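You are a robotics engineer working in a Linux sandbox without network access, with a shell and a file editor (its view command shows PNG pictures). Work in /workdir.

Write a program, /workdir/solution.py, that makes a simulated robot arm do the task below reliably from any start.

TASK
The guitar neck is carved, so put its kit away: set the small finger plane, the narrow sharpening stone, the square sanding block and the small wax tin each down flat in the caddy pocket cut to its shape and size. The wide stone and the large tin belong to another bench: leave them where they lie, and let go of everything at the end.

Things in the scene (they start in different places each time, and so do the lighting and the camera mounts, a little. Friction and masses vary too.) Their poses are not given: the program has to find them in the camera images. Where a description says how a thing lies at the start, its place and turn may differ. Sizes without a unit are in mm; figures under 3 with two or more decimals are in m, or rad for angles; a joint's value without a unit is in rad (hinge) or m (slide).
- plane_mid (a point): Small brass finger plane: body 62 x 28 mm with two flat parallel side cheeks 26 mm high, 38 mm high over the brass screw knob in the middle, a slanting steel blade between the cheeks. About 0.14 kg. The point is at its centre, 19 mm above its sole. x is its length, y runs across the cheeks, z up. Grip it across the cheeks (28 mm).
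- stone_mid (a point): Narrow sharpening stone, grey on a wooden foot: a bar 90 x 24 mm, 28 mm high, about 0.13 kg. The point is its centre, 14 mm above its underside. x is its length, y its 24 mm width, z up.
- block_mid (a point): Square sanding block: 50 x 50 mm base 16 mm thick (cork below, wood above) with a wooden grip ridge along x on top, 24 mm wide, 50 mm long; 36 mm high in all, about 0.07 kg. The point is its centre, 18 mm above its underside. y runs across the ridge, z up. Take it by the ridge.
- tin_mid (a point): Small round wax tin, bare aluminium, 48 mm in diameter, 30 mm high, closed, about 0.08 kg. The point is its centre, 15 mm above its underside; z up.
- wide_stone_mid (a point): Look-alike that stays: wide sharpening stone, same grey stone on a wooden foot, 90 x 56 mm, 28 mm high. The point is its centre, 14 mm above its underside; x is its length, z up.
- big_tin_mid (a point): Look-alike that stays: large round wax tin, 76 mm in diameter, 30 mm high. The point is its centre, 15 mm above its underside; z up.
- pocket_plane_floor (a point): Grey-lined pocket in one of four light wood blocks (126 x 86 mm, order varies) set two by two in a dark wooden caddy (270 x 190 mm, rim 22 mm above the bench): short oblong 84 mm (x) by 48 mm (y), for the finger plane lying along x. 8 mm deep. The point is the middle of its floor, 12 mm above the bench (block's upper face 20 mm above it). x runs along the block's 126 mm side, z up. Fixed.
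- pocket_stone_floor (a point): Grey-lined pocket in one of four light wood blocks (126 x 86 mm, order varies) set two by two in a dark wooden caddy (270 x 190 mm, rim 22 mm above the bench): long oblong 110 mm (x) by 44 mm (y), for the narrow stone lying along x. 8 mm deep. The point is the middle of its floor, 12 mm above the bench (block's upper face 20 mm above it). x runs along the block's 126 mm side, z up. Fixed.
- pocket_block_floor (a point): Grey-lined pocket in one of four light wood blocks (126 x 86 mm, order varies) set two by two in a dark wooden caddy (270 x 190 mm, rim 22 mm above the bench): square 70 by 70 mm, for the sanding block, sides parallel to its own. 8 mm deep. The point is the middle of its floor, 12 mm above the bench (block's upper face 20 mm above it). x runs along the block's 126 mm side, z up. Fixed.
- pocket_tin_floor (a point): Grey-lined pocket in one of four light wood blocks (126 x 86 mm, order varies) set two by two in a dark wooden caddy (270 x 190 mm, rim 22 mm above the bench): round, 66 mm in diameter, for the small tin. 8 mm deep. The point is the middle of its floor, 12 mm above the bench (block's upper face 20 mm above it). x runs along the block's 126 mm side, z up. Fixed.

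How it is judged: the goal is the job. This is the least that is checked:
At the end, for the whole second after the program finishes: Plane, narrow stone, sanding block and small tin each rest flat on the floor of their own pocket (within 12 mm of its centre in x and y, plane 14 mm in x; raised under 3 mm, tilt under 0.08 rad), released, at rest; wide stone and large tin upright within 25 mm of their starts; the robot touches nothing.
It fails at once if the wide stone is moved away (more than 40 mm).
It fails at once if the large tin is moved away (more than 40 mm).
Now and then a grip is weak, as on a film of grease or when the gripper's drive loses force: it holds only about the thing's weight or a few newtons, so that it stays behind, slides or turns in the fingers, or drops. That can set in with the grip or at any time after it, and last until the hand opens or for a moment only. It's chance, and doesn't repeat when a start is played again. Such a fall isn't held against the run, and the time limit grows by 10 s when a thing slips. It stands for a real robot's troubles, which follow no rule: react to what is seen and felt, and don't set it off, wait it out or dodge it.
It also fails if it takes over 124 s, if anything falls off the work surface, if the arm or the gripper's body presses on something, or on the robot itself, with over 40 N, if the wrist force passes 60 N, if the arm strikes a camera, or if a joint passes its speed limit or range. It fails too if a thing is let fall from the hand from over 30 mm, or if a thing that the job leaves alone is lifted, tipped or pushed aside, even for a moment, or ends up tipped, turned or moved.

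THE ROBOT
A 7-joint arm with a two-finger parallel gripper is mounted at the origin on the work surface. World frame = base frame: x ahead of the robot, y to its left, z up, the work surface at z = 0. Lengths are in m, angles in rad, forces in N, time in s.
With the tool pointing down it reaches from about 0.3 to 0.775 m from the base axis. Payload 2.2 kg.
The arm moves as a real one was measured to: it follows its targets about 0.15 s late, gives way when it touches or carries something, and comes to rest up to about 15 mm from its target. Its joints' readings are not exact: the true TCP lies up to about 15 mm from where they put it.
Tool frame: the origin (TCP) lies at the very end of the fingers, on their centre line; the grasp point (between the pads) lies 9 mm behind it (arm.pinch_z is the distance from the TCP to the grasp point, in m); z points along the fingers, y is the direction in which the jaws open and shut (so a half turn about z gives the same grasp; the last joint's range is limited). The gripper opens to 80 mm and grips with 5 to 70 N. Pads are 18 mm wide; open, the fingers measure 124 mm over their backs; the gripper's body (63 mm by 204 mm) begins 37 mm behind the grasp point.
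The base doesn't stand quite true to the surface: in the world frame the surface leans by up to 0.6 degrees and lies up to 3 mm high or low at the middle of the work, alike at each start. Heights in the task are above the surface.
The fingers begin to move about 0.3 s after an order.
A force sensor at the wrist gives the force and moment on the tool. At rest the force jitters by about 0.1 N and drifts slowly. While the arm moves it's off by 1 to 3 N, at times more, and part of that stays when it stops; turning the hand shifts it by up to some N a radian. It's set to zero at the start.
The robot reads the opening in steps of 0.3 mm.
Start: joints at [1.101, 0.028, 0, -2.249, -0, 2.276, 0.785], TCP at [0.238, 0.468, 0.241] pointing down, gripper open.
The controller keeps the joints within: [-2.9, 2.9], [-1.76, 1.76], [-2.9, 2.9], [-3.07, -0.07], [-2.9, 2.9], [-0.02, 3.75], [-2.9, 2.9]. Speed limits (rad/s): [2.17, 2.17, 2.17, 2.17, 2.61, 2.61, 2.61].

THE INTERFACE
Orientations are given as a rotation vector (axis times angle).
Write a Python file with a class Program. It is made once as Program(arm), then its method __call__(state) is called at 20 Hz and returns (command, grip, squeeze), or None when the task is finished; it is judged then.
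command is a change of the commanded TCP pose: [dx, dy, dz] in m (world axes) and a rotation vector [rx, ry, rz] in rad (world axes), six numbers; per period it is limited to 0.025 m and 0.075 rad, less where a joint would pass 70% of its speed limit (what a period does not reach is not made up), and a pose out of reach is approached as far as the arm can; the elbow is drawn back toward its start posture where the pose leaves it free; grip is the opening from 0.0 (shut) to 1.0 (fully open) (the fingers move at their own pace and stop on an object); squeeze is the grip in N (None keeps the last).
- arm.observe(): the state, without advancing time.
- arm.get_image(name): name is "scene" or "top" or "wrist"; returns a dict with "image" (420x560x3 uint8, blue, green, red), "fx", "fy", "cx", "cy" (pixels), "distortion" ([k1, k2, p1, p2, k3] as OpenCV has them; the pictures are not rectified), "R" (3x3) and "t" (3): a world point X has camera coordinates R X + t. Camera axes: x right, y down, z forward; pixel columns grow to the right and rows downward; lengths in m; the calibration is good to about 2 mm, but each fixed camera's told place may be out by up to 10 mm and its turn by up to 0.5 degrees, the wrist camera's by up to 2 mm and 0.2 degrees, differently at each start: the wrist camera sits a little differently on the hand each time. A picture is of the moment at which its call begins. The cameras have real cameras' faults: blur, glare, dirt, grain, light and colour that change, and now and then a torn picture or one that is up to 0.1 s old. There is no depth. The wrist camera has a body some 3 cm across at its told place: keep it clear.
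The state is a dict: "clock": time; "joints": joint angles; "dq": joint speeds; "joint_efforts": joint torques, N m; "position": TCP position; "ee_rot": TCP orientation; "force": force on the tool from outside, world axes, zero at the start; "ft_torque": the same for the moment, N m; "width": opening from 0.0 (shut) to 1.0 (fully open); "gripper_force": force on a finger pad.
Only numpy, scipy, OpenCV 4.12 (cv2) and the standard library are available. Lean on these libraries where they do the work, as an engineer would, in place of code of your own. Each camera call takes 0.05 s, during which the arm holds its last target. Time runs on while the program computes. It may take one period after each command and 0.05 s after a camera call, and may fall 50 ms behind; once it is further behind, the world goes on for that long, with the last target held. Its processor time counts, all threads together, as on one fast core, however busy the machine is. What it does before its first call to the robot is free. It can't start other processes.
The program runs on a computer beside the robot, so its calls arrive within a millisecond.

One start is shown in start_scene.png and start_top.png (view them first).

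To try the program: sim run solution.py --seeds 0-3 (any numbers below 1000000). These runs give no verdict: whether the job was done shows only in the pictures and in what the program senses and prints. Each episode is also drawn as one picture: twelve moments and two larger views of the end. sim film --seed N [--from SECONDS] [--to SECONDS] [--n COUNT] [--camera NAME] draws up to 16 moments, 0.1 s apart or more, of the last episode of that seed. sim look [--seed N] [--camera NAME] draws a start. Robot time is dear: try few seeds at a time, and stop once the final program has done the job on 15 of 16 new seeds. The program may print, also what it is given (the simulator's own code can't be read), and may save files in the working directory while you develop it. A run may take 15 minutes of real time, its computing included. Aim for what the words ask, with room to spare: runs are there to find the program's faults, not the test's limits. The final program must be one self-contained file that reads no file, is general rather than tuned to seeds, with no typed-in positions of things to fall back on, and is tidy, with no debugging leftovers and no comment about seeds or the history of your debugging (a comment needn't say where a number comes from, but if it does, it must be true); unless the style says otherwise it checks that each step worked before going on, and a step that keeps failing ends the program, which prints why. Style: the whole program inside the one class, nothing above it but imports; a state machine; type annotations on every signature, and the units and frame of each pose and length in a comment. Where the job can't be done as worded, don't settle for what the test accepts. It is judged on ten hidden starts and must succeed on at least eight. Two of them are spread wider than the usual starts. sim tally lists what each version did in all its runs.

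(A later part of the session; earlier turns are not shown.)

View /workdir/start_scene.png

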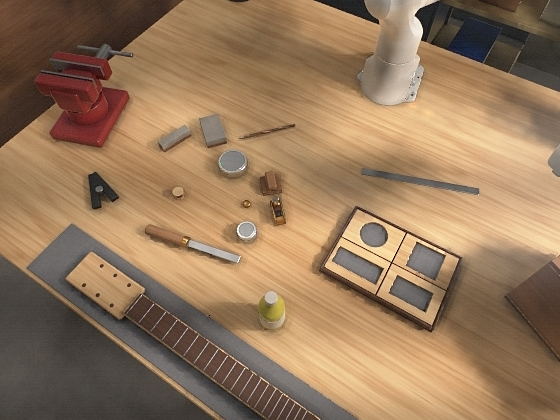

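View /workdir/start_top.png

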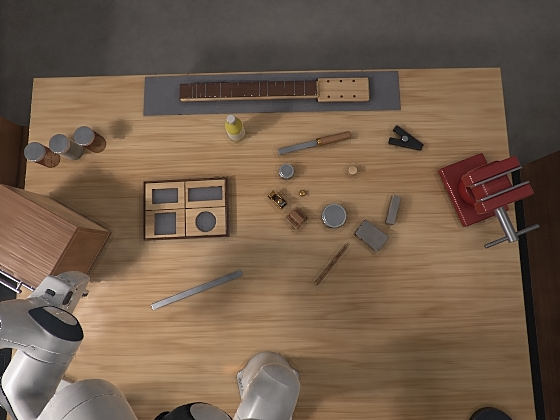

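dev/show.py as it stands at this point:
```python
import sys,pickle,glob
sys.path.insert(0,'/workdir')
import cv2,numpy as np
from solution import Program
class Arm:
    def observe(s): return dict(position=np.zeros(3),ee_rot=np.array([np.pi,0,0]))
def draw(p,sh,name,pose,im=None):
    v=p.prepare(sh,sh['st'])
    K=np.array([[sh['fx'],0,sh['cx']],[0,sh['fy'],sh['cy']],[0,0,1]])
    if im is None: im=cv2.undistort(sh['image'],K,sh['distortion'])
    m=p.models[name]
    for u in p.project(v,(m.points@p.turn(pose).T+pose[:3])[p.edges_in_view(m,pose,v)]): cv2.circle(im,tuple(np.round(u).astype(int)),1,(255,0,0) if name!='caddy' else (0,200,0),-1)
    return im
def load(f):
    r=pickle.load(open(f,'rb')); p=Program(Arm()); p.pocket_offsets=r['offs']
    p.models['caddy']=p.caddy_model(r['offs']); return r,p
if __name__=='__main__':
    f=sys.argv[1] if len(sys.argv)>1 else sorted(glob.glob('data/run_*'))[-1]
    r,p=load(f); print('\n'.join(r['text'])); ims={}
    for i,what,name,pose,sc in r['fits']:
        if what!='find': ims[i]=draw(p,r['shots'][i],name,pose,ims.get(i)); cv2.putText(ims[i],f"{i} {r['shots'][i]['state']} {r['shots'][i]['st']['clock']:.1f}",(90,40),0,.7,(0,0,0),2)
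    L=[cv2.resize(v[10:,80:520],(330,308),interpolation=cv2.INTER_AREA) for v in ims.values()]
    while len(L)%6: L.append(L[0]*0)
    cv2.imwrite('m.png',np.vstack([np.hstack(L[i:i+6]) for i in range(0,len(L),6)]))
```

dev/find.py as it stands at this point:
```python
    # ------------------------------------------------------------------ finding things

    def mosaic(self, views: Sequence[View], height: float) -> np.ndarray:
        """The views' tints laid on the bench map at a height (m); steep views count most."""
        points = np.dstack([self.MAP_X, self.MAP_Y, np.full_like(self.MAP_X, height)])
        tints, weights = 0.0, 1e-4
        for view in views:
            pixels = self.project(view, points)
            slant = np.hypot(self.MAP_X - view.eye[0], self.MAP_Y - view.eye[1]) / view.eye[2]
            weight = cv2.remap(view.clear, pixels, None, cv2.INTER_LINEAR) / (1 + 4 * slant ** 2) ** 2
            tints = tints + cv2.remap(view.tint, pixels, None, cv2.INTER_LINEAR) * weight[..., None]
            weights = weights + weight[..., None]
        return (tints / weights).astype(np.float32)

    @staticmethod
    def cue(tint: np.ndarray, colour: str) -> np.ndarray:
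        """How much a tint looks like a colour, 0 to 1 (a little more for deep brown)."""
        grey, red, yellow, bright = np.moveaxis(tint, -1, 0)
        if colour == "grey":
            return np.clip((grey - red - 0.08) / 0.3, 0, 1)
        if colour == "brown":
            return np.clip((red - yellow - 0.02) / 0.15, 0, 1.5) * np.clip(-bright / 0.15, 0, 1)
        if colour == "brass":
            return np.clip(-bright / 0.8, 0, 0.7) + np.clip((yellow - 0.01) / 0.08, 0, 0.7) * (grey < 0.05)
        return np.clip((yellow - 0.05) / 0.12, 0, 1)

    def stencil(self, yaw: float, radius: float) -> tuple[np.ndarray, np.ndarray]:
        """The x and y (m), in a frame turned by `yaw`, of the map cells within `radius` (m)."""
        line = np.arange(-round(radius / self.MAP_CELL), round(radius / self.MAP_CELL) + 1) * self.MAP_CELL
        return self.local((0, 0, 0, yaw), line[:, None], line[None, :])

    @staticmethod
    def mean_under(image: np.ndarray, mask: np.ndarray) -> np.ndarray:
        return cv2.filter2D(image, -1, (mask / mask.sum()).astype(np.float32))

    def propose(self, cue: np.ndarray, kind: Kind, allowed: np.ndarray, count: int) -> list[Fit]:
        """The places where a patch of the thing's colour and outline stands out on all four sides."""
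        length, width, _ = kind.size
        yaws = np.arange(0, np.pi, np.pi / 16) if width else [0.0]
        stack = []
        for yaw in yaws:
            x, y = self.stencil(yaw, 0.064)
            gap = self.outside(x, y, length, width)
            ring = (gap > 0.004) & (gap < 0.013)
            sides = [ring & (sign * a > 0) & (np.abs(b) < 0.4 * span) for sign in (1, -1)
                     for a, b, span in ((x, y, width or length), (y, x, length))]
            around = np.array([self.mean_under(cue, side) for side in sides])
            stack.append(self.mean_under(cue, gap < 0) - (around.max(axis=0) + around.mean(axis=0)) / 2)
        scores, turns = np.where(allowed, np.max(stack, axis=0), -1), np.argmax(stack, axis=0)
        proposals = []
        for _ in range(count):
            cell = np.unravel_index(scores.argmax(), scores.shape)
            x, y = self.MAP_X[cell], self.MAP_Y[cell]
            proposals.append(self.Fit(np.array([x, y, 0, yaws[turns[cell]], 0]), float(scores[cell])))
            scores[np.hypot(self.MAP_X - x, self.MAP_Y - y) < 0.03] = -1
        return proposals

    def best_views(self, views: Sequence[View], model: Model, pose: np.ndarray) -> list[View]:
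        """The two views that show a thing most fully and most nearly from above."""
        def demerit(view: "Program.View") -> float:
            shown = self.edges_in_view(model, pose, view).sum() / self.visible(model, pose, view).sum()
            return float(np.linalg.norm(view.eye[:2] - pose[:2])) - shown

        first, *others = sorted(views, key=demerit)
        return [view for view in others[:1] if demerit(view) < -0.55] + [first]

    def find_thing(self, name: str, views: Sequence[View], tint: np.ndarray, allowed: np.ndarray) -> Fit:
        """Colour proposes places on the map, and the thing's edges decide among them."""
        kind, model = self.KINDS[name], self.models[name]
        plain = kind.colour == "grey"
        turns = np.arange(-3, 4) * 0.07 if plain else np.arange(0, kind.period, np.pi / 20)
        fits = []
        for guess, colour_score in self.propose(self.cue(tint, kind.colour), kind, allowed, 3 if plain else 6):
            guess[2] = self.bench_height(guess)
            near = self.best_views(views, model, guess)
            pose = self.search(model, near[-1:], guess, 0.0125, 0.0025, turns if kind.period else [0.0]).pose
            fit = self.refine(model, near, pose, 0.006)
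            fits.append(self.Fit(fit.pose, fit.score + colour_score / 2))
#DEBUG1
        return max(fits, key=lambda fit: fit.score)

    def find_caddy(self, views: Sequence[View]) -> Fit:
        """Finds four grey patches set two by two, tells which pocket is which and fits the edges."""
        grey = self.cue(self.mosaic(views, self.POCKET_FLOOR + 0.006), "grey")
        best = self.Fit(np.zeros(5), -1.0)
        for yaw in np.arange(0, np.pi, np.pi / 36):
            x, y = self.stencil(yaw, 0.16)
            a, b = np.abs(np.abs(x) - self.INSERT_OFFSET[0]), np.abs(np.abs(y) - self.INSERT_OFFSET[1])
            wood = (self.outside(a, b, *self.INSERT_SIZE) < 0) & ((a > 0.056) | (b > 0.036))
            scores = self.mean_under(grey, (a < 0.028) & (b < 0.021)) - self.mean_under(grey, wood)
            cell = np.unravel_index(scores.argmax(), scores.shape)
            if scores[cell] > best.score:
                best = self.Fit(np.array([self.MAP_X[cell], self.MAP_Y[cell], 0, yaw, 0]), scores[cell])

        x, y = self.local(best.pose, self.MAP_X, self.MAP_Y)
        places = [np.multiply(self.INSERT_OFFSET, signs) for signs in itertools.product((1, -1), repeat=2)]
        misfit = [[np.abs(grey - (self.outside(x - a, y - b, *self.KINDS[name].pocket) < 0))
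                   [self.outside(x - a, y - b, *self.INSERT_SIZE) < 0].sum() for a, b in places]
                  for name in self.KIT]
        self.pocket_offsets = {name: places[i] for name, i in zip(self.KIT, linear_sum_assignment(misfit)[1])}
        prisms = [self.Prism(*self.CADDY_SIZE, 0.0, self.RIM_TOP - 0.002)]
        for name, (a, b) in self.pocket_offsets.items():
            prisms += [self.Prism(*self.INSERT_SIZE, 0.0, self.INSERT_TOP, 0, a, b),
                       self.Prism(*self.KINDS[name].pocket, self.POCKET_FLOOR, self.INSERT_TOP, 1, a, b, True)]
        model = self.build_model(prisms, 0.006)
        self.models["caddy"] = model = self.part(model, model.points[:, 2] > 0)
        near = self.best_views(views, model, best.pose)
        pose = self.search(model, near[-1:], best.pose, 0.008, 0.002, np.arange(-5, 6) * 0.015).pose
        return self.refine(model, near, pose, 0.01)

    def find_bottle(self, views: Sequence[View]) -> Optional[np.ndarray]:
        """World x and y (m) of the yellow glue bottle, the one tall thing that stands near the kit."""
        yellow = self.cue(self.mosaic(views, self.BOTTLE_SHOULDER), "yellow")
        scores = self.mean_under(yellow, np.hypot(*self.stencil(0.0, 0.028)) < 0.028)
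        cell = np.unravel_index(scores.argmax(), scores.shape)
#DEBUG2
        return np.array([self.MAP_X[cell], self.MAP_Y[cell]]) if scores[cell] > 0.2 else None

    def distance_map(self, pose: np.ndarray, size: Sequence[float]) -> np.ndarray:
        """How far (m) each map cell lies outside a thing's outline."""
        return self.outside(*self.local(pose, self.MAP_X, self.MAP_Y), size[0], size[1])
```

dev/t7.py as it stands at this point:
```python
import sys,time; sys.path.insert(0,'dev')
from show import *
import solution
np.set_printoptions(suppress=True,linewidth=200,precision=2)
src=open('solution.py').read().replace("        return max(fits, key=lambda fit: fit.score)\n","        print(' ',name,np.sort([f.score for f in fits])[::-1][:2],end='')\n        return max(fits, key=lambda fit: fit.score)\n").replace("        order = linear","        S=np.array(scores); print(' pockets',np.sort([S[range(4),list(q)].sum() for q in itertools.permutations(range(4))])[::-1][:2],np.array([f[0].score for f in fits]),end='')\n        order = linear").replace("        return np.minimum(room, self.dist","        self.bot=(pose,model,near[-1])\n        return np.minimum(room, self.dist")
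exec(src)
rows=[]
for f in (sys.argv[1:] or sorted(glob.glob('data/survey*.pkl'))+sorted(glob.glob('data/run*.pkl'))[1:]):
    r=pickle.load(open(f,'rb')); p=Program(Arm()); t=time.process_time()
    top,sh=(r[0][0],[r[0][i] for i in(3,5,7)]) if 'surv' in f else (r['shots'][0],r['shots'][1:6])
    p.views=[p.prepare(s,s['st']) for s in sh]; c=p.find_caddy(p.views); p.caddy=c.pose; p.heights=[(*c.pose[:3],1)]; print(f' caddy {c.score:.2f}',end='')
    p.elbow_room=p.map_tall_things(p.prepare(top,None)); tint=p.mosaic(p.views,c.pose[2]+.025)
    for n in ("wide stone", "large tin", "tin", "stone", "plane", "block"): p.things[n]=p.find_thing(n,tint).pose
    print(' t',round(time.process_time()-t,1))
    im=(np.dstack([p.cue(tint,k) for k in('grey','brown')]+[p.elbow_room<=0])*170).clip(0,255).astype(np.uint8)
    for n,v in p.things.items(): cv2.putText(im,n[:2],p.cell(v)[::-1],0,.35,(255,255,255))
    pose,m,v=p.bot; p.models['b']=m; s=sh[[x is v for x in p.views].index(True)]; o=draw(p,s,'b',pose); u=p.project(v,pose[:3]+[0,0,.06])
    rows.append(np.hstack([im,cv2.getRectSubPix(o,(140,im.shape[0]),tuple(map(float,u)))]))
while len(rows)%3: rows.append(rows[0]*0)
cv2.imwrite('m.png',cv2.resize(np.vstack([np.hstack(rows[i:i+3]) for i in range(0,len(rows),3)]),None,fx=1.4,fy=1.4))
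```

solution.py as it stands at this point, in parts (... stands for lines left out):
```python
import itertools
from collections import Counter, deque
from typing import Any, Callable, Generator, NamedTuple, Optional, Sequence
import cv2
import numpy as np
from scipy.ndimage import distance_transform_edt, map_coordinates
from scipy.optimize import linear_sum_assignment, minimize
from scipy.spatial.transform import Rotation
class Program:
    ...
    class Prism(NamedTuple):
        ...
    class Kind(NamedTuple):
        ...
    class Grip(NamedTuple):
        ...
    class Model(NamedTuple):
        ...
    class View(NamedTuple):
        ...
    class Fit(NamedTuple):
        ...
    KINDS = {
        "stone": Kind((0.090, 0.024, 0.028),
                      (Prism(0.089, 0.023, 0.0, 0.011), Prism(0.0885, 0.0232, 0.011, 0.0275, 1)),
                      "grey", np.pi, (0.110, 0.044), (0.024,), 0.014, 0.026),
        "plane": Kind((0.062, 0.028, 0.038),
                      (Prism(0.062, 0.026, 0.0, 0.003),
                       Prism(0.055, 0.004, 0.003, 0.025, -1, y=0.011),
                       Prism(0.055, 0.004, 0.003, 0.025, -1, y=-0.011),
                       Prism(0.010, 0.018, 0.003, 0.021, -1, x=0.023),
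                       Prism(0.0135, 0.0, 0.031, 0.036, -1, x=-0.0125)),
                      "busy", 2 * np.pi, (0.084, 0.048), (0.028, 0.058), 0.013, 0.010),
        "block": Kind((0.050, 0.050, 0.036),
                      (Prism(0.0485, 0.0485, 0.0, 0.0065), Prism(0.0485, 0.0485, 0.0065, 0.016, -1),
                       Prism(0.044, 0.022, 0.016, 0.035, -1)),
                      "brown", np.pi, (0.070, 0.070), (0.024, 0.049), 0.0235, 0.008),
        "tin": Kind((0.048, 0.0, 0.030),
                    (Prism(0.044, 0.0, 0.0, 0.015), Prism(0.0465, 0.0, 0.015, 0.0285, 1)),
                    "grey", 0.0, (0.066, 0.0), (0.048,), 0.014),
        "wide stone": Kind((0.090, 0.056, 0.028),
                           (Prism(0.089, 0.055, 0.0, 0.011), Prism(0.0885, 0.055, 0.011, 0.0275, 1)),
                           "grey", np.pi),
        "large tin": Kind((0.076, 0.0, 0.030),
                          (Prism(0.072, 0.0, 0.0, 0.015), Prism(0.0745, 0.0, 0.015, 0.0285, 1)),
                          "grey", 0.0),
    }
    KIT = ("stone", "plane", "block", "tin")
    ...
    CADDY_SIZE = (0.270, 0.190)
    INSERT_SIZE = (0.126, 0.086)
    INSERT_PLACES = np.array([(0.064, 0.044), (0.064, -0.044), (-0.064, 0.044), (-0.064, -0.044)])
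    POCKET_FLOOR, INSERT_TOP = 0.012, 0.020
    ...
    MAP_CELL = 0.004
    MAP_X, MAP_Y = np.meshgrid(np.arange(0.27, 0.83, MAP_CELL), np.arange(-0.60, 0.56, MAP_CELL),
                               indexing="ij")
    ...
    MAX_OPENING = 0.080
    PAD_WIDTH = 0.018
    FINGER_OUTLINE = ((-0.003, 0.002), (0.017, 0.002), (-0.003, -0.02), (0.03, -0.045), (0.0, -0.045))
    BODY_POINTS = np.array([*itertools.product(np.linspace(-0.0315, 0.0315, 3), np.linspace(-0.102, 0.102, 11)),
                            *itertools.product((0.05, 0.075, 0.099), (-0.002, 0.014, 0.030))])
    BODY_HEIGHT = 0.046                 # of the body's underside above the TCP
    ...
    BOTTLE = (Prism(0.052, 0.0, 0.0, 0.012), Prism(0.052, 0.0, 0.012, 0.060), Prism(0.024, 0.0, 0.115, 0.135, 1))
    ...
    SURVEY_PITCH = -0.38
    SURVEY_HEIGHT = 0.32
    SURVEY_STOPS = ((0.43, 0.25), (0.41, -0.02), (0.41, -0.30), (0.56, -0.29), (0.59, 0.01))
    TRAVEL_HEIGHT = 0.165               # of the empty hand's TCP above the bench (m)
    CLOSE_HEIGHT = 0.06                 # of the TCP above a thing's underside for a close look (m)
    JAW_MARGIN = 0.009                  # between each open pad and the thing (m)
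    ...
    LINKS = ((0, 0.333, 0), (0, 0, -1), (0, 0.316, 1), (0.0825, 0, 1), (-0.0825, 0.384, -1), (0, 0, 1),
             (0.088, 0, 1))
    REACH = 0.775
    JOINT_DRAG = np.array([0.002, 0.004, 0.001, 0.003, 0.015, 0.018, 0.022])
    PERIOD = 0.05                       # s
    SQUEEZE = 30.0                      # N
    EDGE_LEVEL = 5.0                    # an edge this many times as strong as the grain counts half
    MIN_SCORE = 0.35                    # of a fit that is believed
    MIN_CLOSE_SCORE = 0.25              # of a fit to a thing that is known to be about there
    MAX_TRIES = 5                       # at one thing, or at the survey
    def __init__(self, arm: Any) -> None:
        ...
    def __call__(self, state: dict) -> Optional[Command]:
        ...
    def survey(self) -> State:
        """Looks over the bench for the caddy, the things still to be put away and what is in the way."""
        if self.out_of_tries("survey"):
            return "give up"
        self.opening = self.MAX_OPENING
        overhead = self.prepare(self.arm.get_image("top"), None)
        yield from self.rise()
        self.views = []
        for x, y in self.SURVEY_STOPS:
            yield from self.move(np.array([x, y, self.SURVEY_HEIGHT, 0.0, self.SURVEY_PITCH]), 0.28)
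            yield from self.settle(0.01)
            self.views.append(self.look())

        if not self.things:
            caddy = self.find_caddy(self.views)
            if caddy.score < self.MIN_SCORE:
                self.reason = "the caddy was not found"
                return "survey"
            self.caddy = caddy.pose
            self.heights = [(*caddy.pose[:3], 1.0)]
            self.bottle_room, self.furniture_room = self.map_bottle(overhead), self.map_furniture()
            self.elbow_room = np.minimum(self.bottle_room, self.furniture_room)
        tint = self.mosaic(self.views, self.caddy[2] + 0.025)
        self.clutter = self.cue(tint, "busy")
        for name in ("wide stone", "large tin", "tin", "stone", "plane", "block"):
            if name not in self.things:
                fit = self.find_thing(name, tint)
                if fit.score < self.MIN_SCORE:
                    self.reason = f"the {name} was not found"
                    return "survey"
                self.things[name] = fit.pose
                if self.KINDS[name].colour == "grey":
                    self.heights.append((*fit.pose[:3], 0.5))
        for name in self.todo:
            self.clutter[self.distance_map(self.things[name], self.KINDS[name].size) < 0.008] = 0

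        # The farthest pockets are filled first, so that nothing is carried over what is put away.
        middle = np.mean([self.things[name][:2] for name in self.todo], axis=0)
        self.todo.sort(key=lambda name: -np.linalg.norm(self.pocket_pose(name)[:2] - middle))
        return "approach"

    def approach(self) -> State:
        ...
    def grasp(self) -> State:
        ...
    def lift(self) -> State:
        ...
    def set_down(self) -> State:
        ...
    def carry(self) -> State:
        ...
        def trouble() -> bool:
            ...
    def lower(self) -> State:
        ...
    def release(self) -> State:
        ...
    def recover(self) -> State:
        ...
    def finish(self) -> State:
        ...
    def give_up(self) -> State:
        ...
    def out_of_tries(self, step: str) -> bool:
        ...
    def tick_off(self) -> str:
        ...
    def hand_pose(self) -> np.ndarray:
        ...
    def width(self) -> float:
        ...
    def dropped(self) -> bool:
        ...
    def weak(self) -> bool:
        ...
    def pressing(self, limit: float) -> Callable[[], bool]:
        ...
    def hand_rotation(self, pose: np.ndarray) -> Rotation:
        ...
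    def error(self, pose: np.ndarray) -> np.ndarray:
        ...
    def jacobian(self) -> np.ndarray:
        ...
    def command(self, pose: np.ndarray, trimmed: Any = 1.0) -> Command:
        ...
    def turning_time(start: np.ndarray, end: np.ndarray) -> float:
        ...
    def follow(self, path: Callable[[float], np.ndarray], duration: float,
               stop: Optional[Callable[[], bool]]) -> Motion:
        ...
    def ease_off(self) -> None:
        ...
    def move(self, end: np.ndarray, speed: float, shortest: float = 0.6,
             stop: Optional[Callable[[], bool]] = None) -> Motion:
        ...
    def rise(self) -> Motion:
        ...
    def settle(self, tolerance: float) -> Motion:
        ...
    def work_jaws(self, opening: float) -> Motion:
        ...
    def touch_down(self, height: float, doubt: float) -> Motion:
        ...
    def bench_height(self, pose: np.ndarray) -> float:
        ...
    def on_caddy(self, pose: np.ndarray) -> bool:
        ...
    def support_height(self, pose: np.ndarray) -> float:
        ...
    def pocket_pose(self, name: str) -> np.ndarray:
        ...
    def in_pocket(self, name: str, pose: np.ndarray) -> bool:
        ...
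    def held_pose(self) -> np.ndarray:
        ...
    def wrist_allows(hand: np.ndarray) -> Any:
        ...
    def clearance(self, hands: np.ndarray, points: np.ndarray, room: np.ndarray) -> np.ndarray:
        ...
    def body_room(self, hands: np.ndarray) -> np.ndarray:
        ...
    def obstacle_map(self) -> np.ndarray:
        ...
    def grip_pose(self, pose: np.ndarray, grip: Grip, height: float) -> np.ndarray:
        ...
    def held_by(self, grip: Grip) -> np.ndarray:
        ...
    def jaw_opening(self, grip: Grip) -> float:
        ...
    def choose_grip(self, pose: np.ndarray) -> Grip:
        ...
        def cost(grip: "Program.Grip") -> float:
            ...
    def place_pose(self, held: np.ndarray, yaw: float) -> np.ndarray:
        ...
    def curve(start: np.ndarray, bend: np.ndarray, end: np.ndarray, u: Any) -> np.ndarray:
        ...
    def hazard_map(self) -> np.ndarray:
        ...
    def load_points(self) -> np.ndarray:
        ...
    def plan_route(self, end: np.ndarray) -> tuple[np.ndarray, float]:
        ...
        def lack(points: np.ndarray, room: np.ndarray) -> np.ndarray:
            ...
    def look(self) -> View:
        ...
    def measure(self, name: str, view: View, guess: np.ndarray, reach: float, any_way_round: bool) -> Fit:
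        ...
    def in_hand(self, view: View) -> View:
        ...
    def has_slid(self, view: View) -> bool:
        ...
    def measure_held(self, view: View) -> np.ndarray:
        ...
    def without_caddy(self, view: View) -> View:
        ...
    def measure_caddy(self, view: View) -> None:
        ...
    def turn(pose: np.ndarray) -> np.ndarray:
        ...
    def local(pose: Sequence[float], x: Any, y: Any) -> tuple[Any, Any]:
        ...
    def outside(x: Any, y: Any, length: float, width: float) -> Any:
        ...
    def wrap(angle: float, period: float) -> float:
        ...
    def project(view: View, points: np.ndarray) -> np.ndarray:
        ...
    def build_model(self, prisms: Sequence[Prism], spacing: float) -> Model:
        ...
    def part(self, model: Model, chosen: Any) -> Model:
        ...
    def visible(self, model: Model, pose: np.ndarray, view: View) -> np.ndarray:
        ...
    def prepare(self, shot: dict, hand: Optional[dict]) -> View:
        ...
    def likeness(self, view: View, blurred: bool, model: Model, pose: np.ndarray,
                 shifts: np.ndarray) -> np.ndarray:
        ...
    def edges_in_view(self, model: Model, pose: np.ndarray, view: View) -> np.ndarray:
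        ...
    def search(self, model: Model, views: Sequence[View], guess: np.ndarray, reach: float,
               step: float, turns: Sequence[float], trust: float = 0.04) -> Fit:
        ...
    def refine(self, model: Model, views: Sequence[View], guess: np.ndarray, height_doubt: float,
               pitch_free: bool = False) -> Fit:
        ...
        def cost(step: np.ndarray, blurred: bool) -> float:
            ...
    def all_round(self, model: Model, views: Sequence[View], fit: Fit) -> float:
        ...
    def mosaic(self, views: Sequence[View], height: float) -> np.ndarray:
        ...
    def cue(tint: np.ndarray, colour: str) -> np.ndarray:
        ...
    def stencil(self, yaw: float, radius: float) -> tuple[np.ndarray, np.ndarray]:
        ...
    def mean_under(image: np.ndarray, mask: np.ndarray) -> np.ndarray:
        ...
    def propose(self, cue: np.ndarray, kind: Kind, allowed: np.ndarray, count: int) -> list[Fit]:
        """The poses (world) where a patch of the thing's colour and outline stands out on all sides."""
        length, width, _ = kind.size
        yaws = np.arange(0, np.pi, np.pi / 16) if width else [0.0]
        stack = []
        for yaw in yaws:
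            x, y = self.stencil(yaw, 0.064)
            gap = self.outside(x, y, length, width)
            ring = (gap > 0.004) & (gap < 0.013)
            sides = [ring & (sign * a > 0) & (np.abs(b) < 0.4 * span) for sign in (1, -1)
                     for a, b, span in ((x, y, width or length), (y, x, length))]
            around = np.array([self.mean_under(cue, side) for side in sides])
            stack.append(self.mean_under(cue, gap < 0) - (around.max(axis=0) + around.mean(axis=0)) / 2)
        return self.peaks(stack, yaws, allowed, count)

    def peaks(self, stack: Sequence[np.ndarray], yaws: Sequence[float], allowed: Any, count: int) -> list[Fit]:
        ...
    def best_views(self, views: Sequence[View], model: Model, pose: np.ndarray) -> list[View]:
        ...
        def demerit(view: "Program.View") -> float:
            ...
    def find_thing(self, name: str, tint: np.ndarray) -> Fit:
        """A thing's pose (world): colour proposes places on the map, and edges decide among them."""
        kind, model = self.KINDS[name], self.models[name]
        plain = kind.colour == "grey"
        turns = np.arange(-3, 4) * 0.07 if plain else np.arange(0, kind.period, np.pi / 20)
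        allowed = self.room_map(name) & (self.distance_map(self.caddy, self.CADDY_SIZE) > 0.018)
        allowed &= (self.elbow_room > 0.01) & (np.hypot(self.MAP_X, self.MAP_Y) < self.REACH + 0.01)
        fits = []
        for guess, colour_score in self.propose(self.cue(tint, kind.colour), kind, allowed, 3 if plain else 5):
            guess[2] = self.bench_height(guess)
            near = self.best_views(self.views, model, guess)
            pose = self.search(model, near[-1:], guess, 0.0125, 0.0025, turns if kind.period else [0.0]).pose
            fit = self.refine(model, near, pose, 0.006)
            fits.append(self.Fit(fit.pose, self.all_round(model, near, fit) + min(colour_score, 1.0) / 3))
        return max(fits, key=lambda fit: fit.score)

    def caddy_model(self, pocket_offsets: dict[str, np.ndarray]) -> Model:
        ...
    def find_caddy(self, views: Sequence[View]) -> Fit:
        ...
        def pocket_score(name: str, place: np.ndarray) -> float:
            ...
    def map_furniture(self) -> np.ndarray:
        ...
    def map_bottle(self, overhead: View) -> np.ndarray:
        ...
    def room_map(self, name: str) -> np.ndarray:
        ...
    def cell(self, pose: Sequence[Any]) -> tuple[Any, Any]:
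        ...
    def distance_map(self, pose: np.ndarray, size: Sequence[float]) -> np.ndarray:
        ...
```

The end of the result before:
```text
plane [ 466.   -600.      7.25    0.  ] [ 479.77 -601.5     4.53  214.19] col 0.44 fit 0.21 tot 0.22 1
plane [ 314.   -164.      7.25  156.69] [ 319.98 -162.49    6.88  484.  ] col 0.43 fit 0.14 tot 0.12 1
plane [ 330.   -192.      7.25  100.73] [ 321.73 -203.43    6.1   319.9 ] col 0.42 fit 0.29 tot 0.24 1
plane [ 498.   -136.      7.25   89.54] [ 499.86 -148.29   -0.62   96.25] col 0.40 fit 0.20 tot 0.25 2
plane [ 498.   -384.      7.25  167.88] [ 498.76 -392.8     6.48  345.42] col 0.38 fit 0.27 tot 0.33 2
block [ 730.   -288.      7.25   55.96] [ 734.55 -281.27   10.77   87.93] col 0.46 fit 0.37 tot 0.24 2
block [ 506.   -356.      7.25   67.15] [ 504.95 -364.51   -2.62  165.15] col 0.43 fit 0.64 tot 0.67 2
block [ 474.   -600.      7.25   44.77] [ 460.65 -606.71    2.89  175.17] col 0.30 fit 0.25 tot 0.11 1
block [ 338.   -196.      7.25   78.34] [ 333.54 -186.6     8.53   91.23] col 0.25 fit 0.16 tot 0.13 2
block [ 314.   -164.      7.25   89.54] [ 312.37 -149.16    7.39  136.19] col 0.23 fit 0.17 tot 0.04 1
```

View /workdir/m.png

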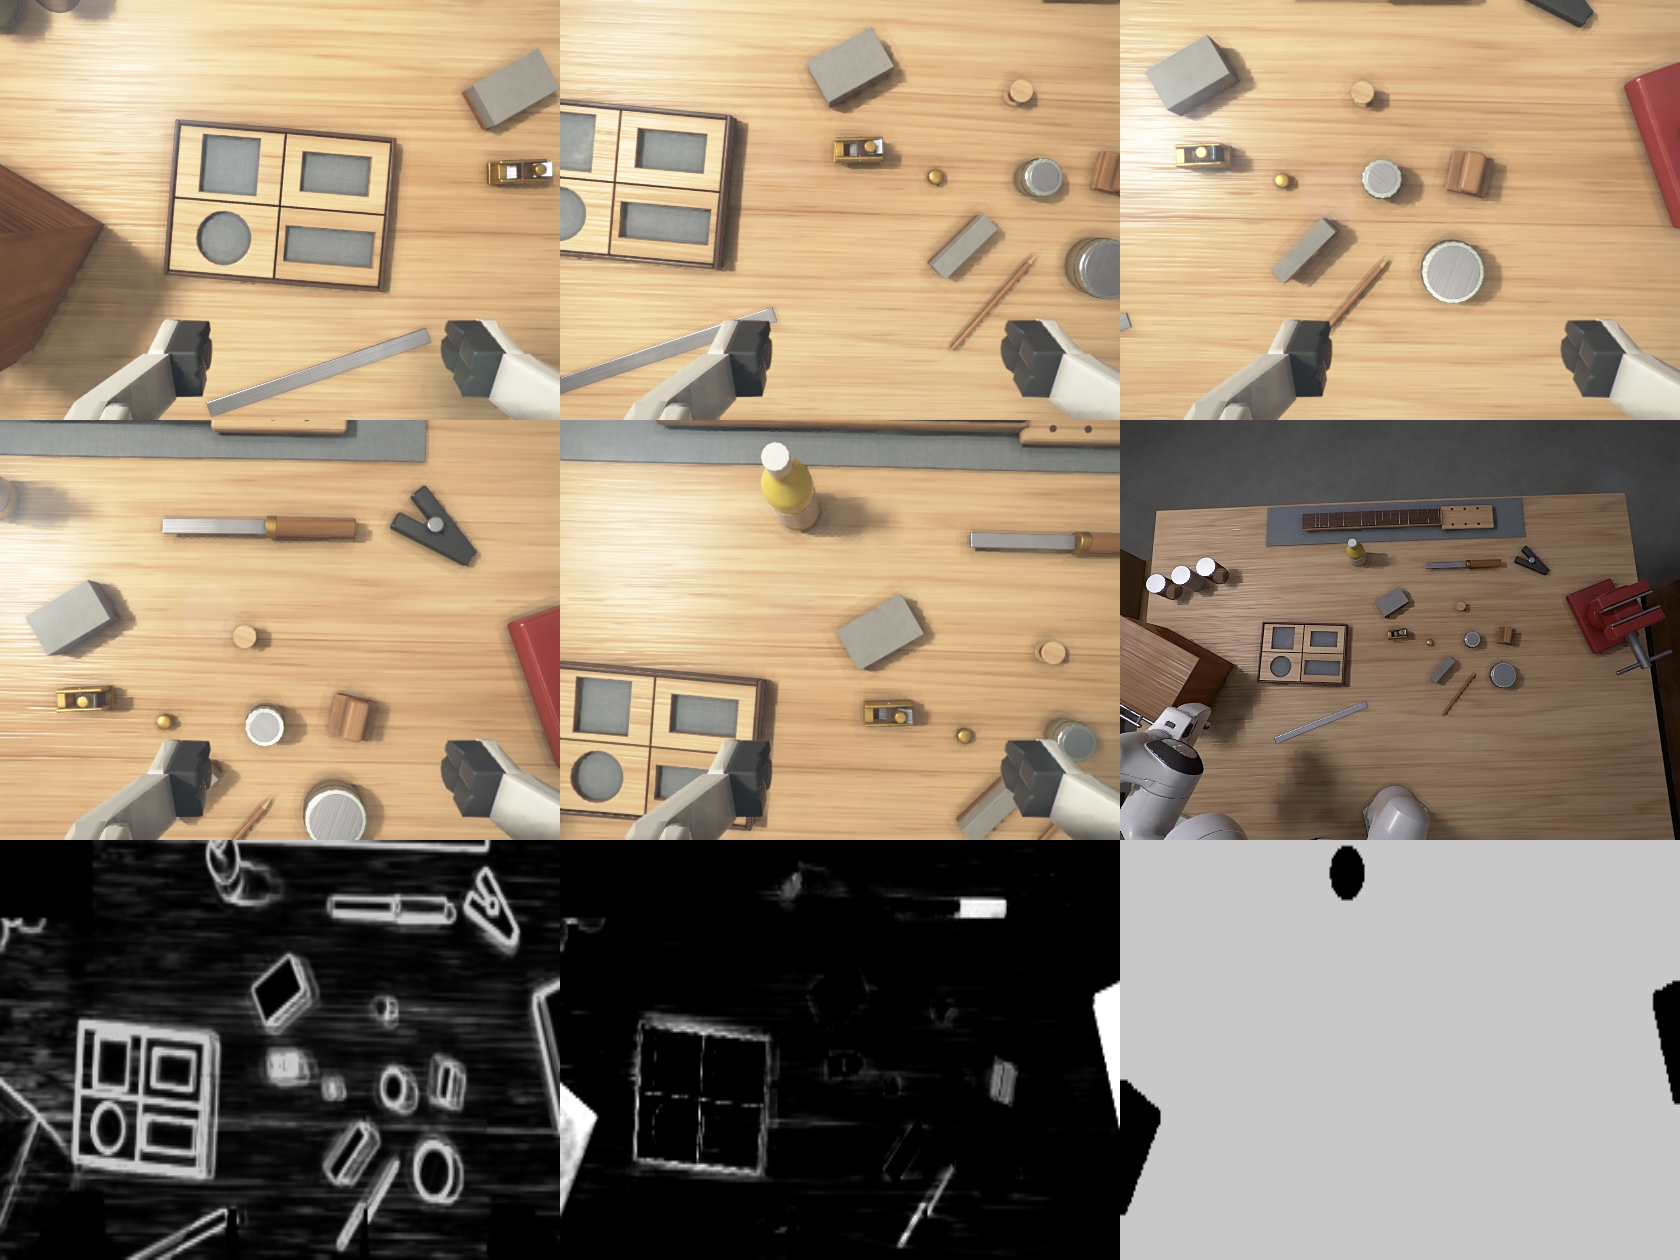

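```bash
cd /workdir && cat > dev/t12.py <<'E'
import sys,time,os; sys.path.insert(0,'dev')
from show import *
from solution import Program
np.set_printoptions(suppress=True,linewidth=200,precision=2)
seen=[]
for f in sorted(glob.glob('data/run*.pkl'))[1:]:
    r=pickle.load(open(f,'rb')); p=Program(Arm())
    top,sh=r['shots'][0],r['shots'][1:6]
    p.views=[p.prepare(s,s['st']) for s in sh]; c=p.find_caddy(p.views); p.caddy=c.pose; p.heights=[(*c.pose[:3],1)]
    p.elbow_room=np.minimum(p.map_bottle(p.prepare(top,None)),p.map_furniture()); tint=p.mosaic(p.views,c.pose[2]+.025)
    for n in ("wide stone", "large tin", "tin", "stone"): p.things[n]=p.find_thing(n,tint).pose
    allowed = p.room_map('x') & (p.distance_map(p.caddy, p.CADDY_SIZE) > 0.018)&(p.elbow_room > 0.01) & (np.hypot(p.MAP_X, p.MAP_Y) < p.REACH + 0.01)
    tr={n:next((x[3] for x in r['fits'] if x[1]=='measure' and x[2]==n),None) for n in('plane','block')}
    if f.endswith('681521.pkl'): tr={'plane':np.array([.53,-.028]),'block':np.array([.505,-.364])}
    if tr['plane'] is None: continue
    out=[]
    for mode in range(4):
        cue=np.clip(tint[...,4]/(.4 if mode<2 else .6),0,1); L,W,_=p.KINDS['plane'].size; yaws=np.arange(0,np.pi,np.pi/16); st=[]
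        for yaw in yaws:
            x,y=p.stencil(yaw,.064); gap=p.outside(x,y,L,W); ring=(gap>.004)&(gap<.013)
            ar=np.array([p.mean_under(cue,ring&(s*a>0)&(np.abs(b)<.4*sp)) for s in(1,-1) for a,b,sp in((x,y,W),(y,x,L))])
            st.append(p.mean_under(cue,gap<0)-(ar.max(0)+ar.mean(0))/2*[1,.4,.4,0][mode])
        P=p.peaks(st,yaws,allowed,12); d=[np.hypot(*(q.pose[:2]-tr['plane'][:2])) for q in P]; k=int(np.argmin(d))
        out.append(f'#{k} d={d[k]*1e3:3.0f} {P[k].score:.2f}/{max(q.score for i,q in enumerate(P) if i!=k):.2f}')
    if tr['block'] is not None:
        P=p.propose(p.cue(tint,'brown'),p.KINDS['block'],allowed,12); d=[np.hypot(*(q.pose[:2]-tr['block'][:2])) for q in P]; k=int(np.argmin(d)); out.append(f'block #{k} d={d[k]*1e3:.0f} {P[k].score:.2f}')
    print(f[-10:],' | '.join(out))
E
export OMP_NUM_THREADS=1 OPENBLAS_NUM_THREADS=1; python3 dev/t12.py
```

```text
850263.pkl #0 d=  5 0.46/0.43 | #0 d=  5 0.74/0.55 | #0 d=  5 0.57/0.41 | #0 d=  2 0.71/0.52 | block #0 d=6 0.75
049501.pkl #0 d=  6 0.51/0.35 | #0 d=  6 0.73/0.49 | #0 d=  6 0.52/0.34 | #0 d=  6 0.62/0.44 | block #0 d=8 1.27
293025.pkl #0 d=  5 0.46/0.35 | #0 d=  5 0.65/0.44 | #0 d=  5 0.45/0.30 | #0 d=  5 0.53/0.36 | block #0 d=2 0.36
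364765.pkl #1 d=  2 0.49/0.50 | #0 d=  2 0.75/0.62 | #0 d=  2 0.55/0.43 | #0 d=  2 0.67/0.49 | block #0 d=9 0.69
455076.pkl #0 d=  2 0.55/0.42 | #0 d=  2 0.75/0.52 | #0 d=  2 0.55/0.36 | #0 d=  2 0.64/0.47 | block #0 d=3 1.14
556583.pkl #0 d=  6 0.59/0.46 | #0 d=  6 0.79/0.54 | #0 d=  6 0.63/0.38 | #0 d=  6 0.72/0.50 | block #1 d=2 0.72
541807.pkl #0 d=  1 0.48/0.38 | #0 d=  1 0.74/0.56 | #0 d=  1 0.55/0.38 | #0 d=  1 0.66/0.47 | block #0 d=7 0.48
727503.pkl #0 d=  6 0.43/0.41 | #0 d=  3 0.69/0.56 | #0 d=  2 0.50/0.39 | #0 d=  3 0.63/0.53 | block #0 d=3 0.71
187217.pkl #0 d=  2 0.49/0.44 | #0 d=  2 0.72/0.58 | #0 d=  2 0.52/0.40 | #0 d=  5 0.63/0.51
784778.pkl #0 d=  7 0.54/0.41 | #0 d=  7 0.74/0.51 | #0 d=  7 0.57/0.35 | #0 d=  7 0.66/0.45
445722.pkl #2 d=  3 0.38/0.38 | #0 d=  3 0.71/0.54 | #0 d=  3 0.53/0.36 | #0 d=  3 0.68/0.45 | block #0 d=6 0.93
575648.pkl #0 d=  4 0.44/0.40 | #0 d=  1 0.72/0.51 | #0 d=  1 0.55/0.35 | #0 d=  1 0.68/0.49 | block #0 d=13 0.58
245469.pkl #2 d=  6 0.38/0.41 | #0 d=  3 0.68/0.56 | #0 d=  3 0.49/0.39 | #0 d=  3 0.63/0.46 | block #0 d=3 0.84
663266.pkl #0 d=  3 0.50/0.38 | #0 d=  2 0.75/0.50 | #0 d=  2 0.58/0.34 | #0 d=  2 0.69/0.44 | block #0 d=5 1.13
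039777.pkl #0 d=  5 0.59/0.39 | #0 d=  5 0.80/0.49 | #0 d=  5 0.65/0.33 | #0 d=  5 0.74/0.46 | block #0 d=5 0.95
729298.pkl #2 d=  6 0.38/0.41 | #0 d=  3 0.68/0.56 | #0 d=  3 0.49/0.39 | #0 d=  3 0.63/0.46 | block #0 d=4 0.84
144944.pkl #0 d=  9 0.46/0.41 | #0 d=  9 0.74/0.49 | #0 d=  9 0.56/0.35 | #0 d=  7 0.69/0.48 | block #0 d=7 0.74
681521.pkl #5 d=  6 0.37/0.44 | #0 d=  4 0.71/0.57 | #0 d=  4 0.58/0.42 | #0 d=  6 0.75/0.53 | block #1 d=8 0.43
```

```bash
cd /workdir && python3 - <<'E'
exec(open('dev/ed.py').read())
rep('''            stack.append(self.mean_under(cue, gap < 0) - (around.max(axis=0) + around.mean(axis=0)) / 2)
''','''            stack.append(self.mean_under(cue, gap < 0) - heed * (around.max(axis=0) + around.mean(axis=0)))
''')
rep('''        yaws = np.arange(0, np.pi, np.pi / 16) if width else [0.0]
''','''        yaws = np.arange(0, np.pi, np.pi / 16) if width else [0.0]
        heed = 0.2 if kind.colour == "busy" else 0.5        # edges spill over the outline; colours don't
''')
between('''        for name in ("wide stone", "large tin", "tin", "stone", "plane", "block"):''','''        for name in self.todo:
            self.clutter''','''
        # Of two things that could be taken for each other, the surer claims its place first.
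        for pair in (("wide stone", "large tin"), ("tin", "stone"), ("plane", "block")):
            while fits := {name: self.find_thing(name, tint) for name in pair if name not in self.things}:
                name, fit = max(fits.items(), key=lambda item: item[1].score)
                if fit.score < self.MIN_SCORE:
                    self.reason = f"the {name} was not found"
                    return "survey"
                self.things[name] = fit.pose
                if self.KINDS[name].colour == "grey":
                    self.heights.append((*fit.pose[:3], 0.5))
''')
rep('''        for x, y in self.SURVEY_STOPS:
            yield from self.move(np.array([x, y, self''','''        aside = 0.05 * (self.tries["survey"] % 3 - 1)       # m; a repeat gets other glare and shadows
        for x, y in self.SURVEY_STOPS:
            yield from self.move(np.array([x, y + aside, self''')
rep("allowed, 3 if plain else 5)","allowed, 3 if plain else 6)")
save()
s=open('dev/t7.py').read()
s=s.replace('''        return np.minimum(room, self.dist","        self.bot=(pose,model,near[-1])\\n        return np.minimum(room, self.dist"''','''        return self.distance_map(pose, (self.BOT","        self.bot=(pose,model,near[-1])\\n        return self.distance_map(pose, (self.BOT"''').replace("p.map_tall_things(p.prepare(top,None))","np.minimum(p.map_bottle(p.prepare(top,None)),p.map_furniture())").replace("rows.append(rows[0]*0)","rows.append(rows[0]*0)").replace("%3","%4").replace("i+3]","i+4]").replace("len(rows),3)","len(rows),4)").replace("1.4","1.1")
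open('dev/t7.py','w').write(s)
E
(cat solution.py dev/wrap.py; tail -7 dev/surv.py) > dev/s2.py; mv dev/s2.py dev/surv.py; sim run dev/surv.py --seeds 500-515 > dev/out.txt; grep -E "ran|data/|giv|Err" dev/out.txt | paste - - | cut -c1-130; export OMP_NUM_THREADS=1 OPENBLAS_NUM_THREADS=1; python3 dev/t7.py $(grep -o 'data/run_[0-9]*.pkl' dev/out.txt)
```

View /workdir/m.png

```text
seed 500: ran (12.37 s, 2.72 s of it while the program computed)	    data/run_1799224275748508069.pkl {'survey': 1, 'tin': 1}
seed 501: ran (13.03 s, 3.38 s of it while the program computed)	    data/run_1799224274483331889.pkl {'survey': 1, 'plane': 1}
seed 502: ran (13.43 s, 3.78 s of it while the program computed)	    data/run_1799224274614211722.pkl {'survey': 1, 'tin': 1}
seed 503: ran (11.97 s, 2.33 s of it while the program computed)	    data/run_1799224276620375215.pkl {'survey': 1, 'tin': 1}
seed 504: ran (12.29 s, 2.64 s of it while the program computed)	    data/run_1799224292484730384.pkl {'survey': 1, 'tin': 1}
seed 505: ran (13.07 s, 3.42 s of it while the program computed)	    data/run_1799224293851071555.pkl {'survey': 1, 'plane': 1}
seed 506: ran (12.88 s, 3.18 s of it while the program computed)	    data/run_1799224294094777119.pkl {'survey': 1, 'stone': 1}
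seed 507: ran (12.3 s, 2.6 s of it while the program computed)	    data/run_1799224294458820830.pkl {'survey': 1, 'stone': 1}
seed 508: ran (11.28 s, 1.58 s of it while the program computed)	    data/run_1799224306747961092.pkl {'survey': 1, 'block': 1}
seed 509: ran (12.35 s, 2.7 s of it while the program computed)	    data/run_1799224308571403637.pkl {'survey': 1, 'tin': 1}
seed 510: ran (12.42 s, 2.72 s of it while the program computed)	    data/run_1799224308692447293.pkl {'survey': 1, 'tin': 1}
seed 511: ran (12.32 s, 2.67 s of it while the program computed)	    data/run_1799224308646691616.pkl {'survey': 1, 'plane': 1}
seed 512: ran (13.75 s, 4.1 s of it while the program computed)	    data/run_1799224324551510611.pkl {'survey': 1, 'block': 1}
seed 513: ran (13.26 s, 3.61 s of it while the program computed)	    data/run_1799224327184620818.pkl {'survey': 1, 'block': 1}
seed 514: ran (12.8 s, 3.15 s of it while the program computed)	    data/run_1799224327901833456.pkl {'survey': 1, 'tin': 1}
seed 515: ran (13.12 s, 3.48 s of it while the program computed)	    data/run_1799224326591908066.pkl {'survey': 1, 'block': 1}
 pockets [4.09 3.02] [0.72 0.42] caddy 0.91  wide stone [1.29 0.43]  large tin [1.52 0.33]  tin [1.33 0.1 ]  stone [1.1 0.3]  plane [0.71 0.32]  block [0.55 0.16] t 2.5
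 pockets [4.11 3.11] [0.73 0.73] caddy 0.89  wide stone [1.47 0.55]  large tin [1.47 0.39]  tin [1.44 0.29]  stone [1.43 0.28]  plane [0.61 0.37]  block [0.52 0.27] t 2.3
 pockets [4.68 3.55] [0.72 0.43] caddy 0.97  wide stone [1.42 0.54]  large tin [1.48 0.33]  tin [1.41 0.46]  stone [1.48 0.36]  plane [0.9  0.38]  block [0.93 0.27] t 2.2
 pockets [4.61 3.57] [0.77 0.76] caddy 1.02  wide stone [1.41 0.46]  large tin [1.68 0.34]  tin [1.66 0.56]  stone [1.42 0.34]  plane [0.78 0.42]  block [0.45 0.16] t 3.1
 pockets [4.47 3.37] [0.7 0.7] caddy 0.93  wide stone [1.35 0.5 ]  large tin [1.54 0.3 ]  tin [1.63 0.38]  stone [1.33 0.32]  plane [0.71 0.34]  block [0.65 0.26] t 2.8
 pockets [4.29 3.24] [0.71 0.71] caddy 0.91  wide stone [1.42 0.48]  large tin [1.63 0.39]  tin [1.53 0.35]  stone [1.45 0.36]  plane [0.78 0.56]  block [0.49 0.21] t 2.7
 pockets [3.3  2.47] [0.69 0.41] caddy 0.82  wide stone [1.05 0.4 ]  large tin [1.25 0.32]  tin [1.42 0.37]  stone [1.2  0.26]  plane [0.57 0.33]  block [0.5  0.26] t 3.2
 pockets [5.39 4.02] [0.79 0.41] caddy 1.11  wide stone [1.19 0.42]  large tin [1.66 0.41]  tin [1.59 0.43]  stone [1.54 0.31]  plane [0.87 0.37]  block [0.83 0.14] t 2.9
 pockets [4.65 3.53] [0.69 0.4 ] caddy 0.95  wide stone [1.46 0.47]  large tin [1.51 0.33]  tin [1.59 0.28]  stone [1.38 0.31]  plane [0.65 0.39]  block [0.36 0.19] t 3.3
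 pockets [4.68 3.41] [0.76 0.46] caddy 1.00  wide stone [1.4  0.44]  large tin [1.63 0.34]  tin [1.56 0.38]  stone [1.49 0.39]  plane [0.77 0.41]  block [0.45 0.17] t 3.1
 pockets [4.09 3.15] [0.73 0.39] caddy 0.91  wide stone [1.44 0.45]  large tin [1.47 0.28]  tin [1.55 0.37]  stone [1.29 0.32]  plane [0.77 0.46]  block [0.86 0.23] t 2.4
 pockets [4.21 3.  ] [0.72 0.41] caddy 0.93  wide stone [1.47 0.55]  large tin [1.49 0.31]  tin [1.52 0.09]  stone [1.5 0.3]  plane [0.67 0.28]  block [0.55 0.3 ] t 2.2
 pockets [5.1  3.89] [0.76 0.41] caddy 1.05  wide stone [1.44 0.47]  large tin [1.63 0.36]  tin [1.65 0.32]  stone [1.57 0.3 ]  plane [0.71 0.43]  block [0.86 0.13] t 2.9
 pockets [4.08 3.09] [0.65 0.36] caddy 0.87  wide stone [1.19 0.5 ]  large tin [1.4  0.33]  tin [1.56 0.31]  stone [1.12 0.31]  plane [0.74 0.33]  block [0.74 0.14] t 2.6
 pockets [4.28 3.33] [0.72 0.39] caddy 0.95  wide stone [1.51 0.41]  large tin [1.69 0.34]  tin [1.53 0.29]  stone [1.53 0.34]  plane [0.54 0.38]  block [0.73 0.28] t 2.8
 pockets [4.07 3.06] [0.72 0.35] caddy 0.88  wide stone [0.43 0.28]  large tin [0.39 0.26]  tin [1.4  0.27]  stone [1.44 0.29]  plane [0.86 0.34]  block [0.73 0.16] t 3.4
```

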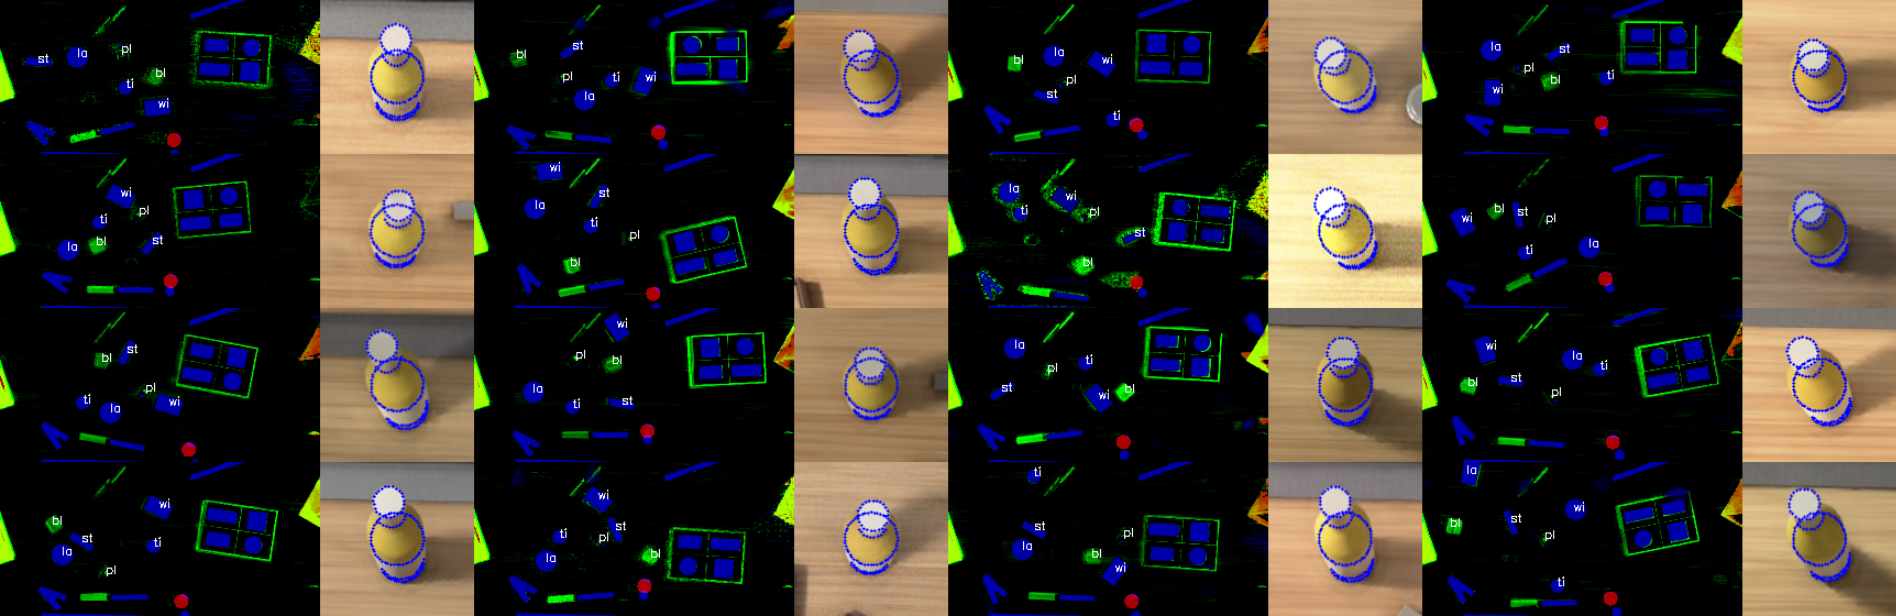

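```bash
cd /workdir && cat > dev/t13.py <<'E'
import sys; sys.path.insert(0,'dev')
from show import *
from solution import Program
X,Y=np.meshgrid(np.arange(.1,.9,.002),np.arange(-.7,.6,.002),indexing='ij')
pts=[];cad=[]
for f in sorted(glob.glob('data/run*.pkl'))[1:]:
    r=pickle.load(open(f,'rb'))
    pts+=[(x[2],x[3]) for x in r['fits'] if x[1]=='find' and x[4]>.44]
p=Program(Arm()); N=int(sys.argv[1]); V=[p.prepare(s,s['st']) for s in r['shots'][1:N+1]]
cov=sum(cv2.erode(cv2.remap(v.clear,p.project(v,np.dstack([X,Y,X*0+.02])),None,0),np.ones((31,31))) for v in V)
im=cv2.cvtColor((np.minimum(cov,3)*60).astype(np.uint8),8)
for R in(.3,.775): cv2.circle(im,(350,-50),int(R/.002),(0,200,200))
for n,q in pts: cv2.circle(im,(int((q[1]+.7)/.002),int((q[0]-.1)/.002)),3,(255,0,0) if n=='caddy' else (0,0,255) if n in p.KIT else (0,255,0),-1)
cv2.imwrite('m.png',cv2.resize(im,None,fx=2,fy=2))
a=np.array([q for n,q in pts if n!='caddy']);print(a.min(0),a.max(0)); a=np.array([q for n,q in pts if n=='caddy']);print(a.min(0),a.max(0))
E
python3 dev/t13.py 5; python3 dev/show.py data/run_1799224326591908066.pkl 2>/dev/null | head -12; python3 dev/t13.py 5
```

View /workdir/m.png

```text
[ 0.3023412  -0.49899833 -0.00568981 -0.0592096   0.        ] [0.71859253 0.09264037 0.01557574 8.91715169 0.        ]
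[0.42311054 0.17059657 0.00214638 1.30961893 0.        ] [0.61829806 0.33108758 0.0090931  1.79765204 0.        ]
0.0 -> survey stone w=80.1 err=[ 0.7 -0.7  0.3  3.6 -1.8 -3.7] z=239.7 F=[0. 0. 0.]
8.3    find caddy [491.1 257.9   6.3 101.5   0. ] 0.88
8.3    find wide stone [444.1 -53.4  12.9  80.3   0. ] 0.43
8.3    find large tin [441.4 -44.6   4.6   0.    0. ] 1.45
8.3    find wide stone [ 302.3 -430.8    4.9  167.4    0. ] 0.76
8.3    find tin [ 718.2 -110.1    7.5    0.     0. ] 1.40
8.3    find stone [ 487.8 -280.4    4.1   20.4    0. ] 1.44
8.3    find tin [ 718.1 -110.     7.5    0.     0. ] 1.40
8.3    find plane [ 547.9 -157.4    5.4  211.     0. ] 0.86
8.3    find block [ 503.2 -499.    -0.9  167.4    0. ] 0.73
8.3    find block [ 503.2 -499.    -0.9  167.4    0. ] 0.73
8.3    grasp [0.0, -0.56, 0.0, 0.024] room 0.028 0.068
[ 0.3023412  -0.49899833 -0.00568981 -0.0592096   0.        ] [0.71859253 0.09264037 0.01557574 8.91715169 0.        ]
[0.42311054 0.17059657 0.00214638 1.30961893 0.        ] [0.61829806 0.33108758 0.0090931  1.79765204 0.        ]
```

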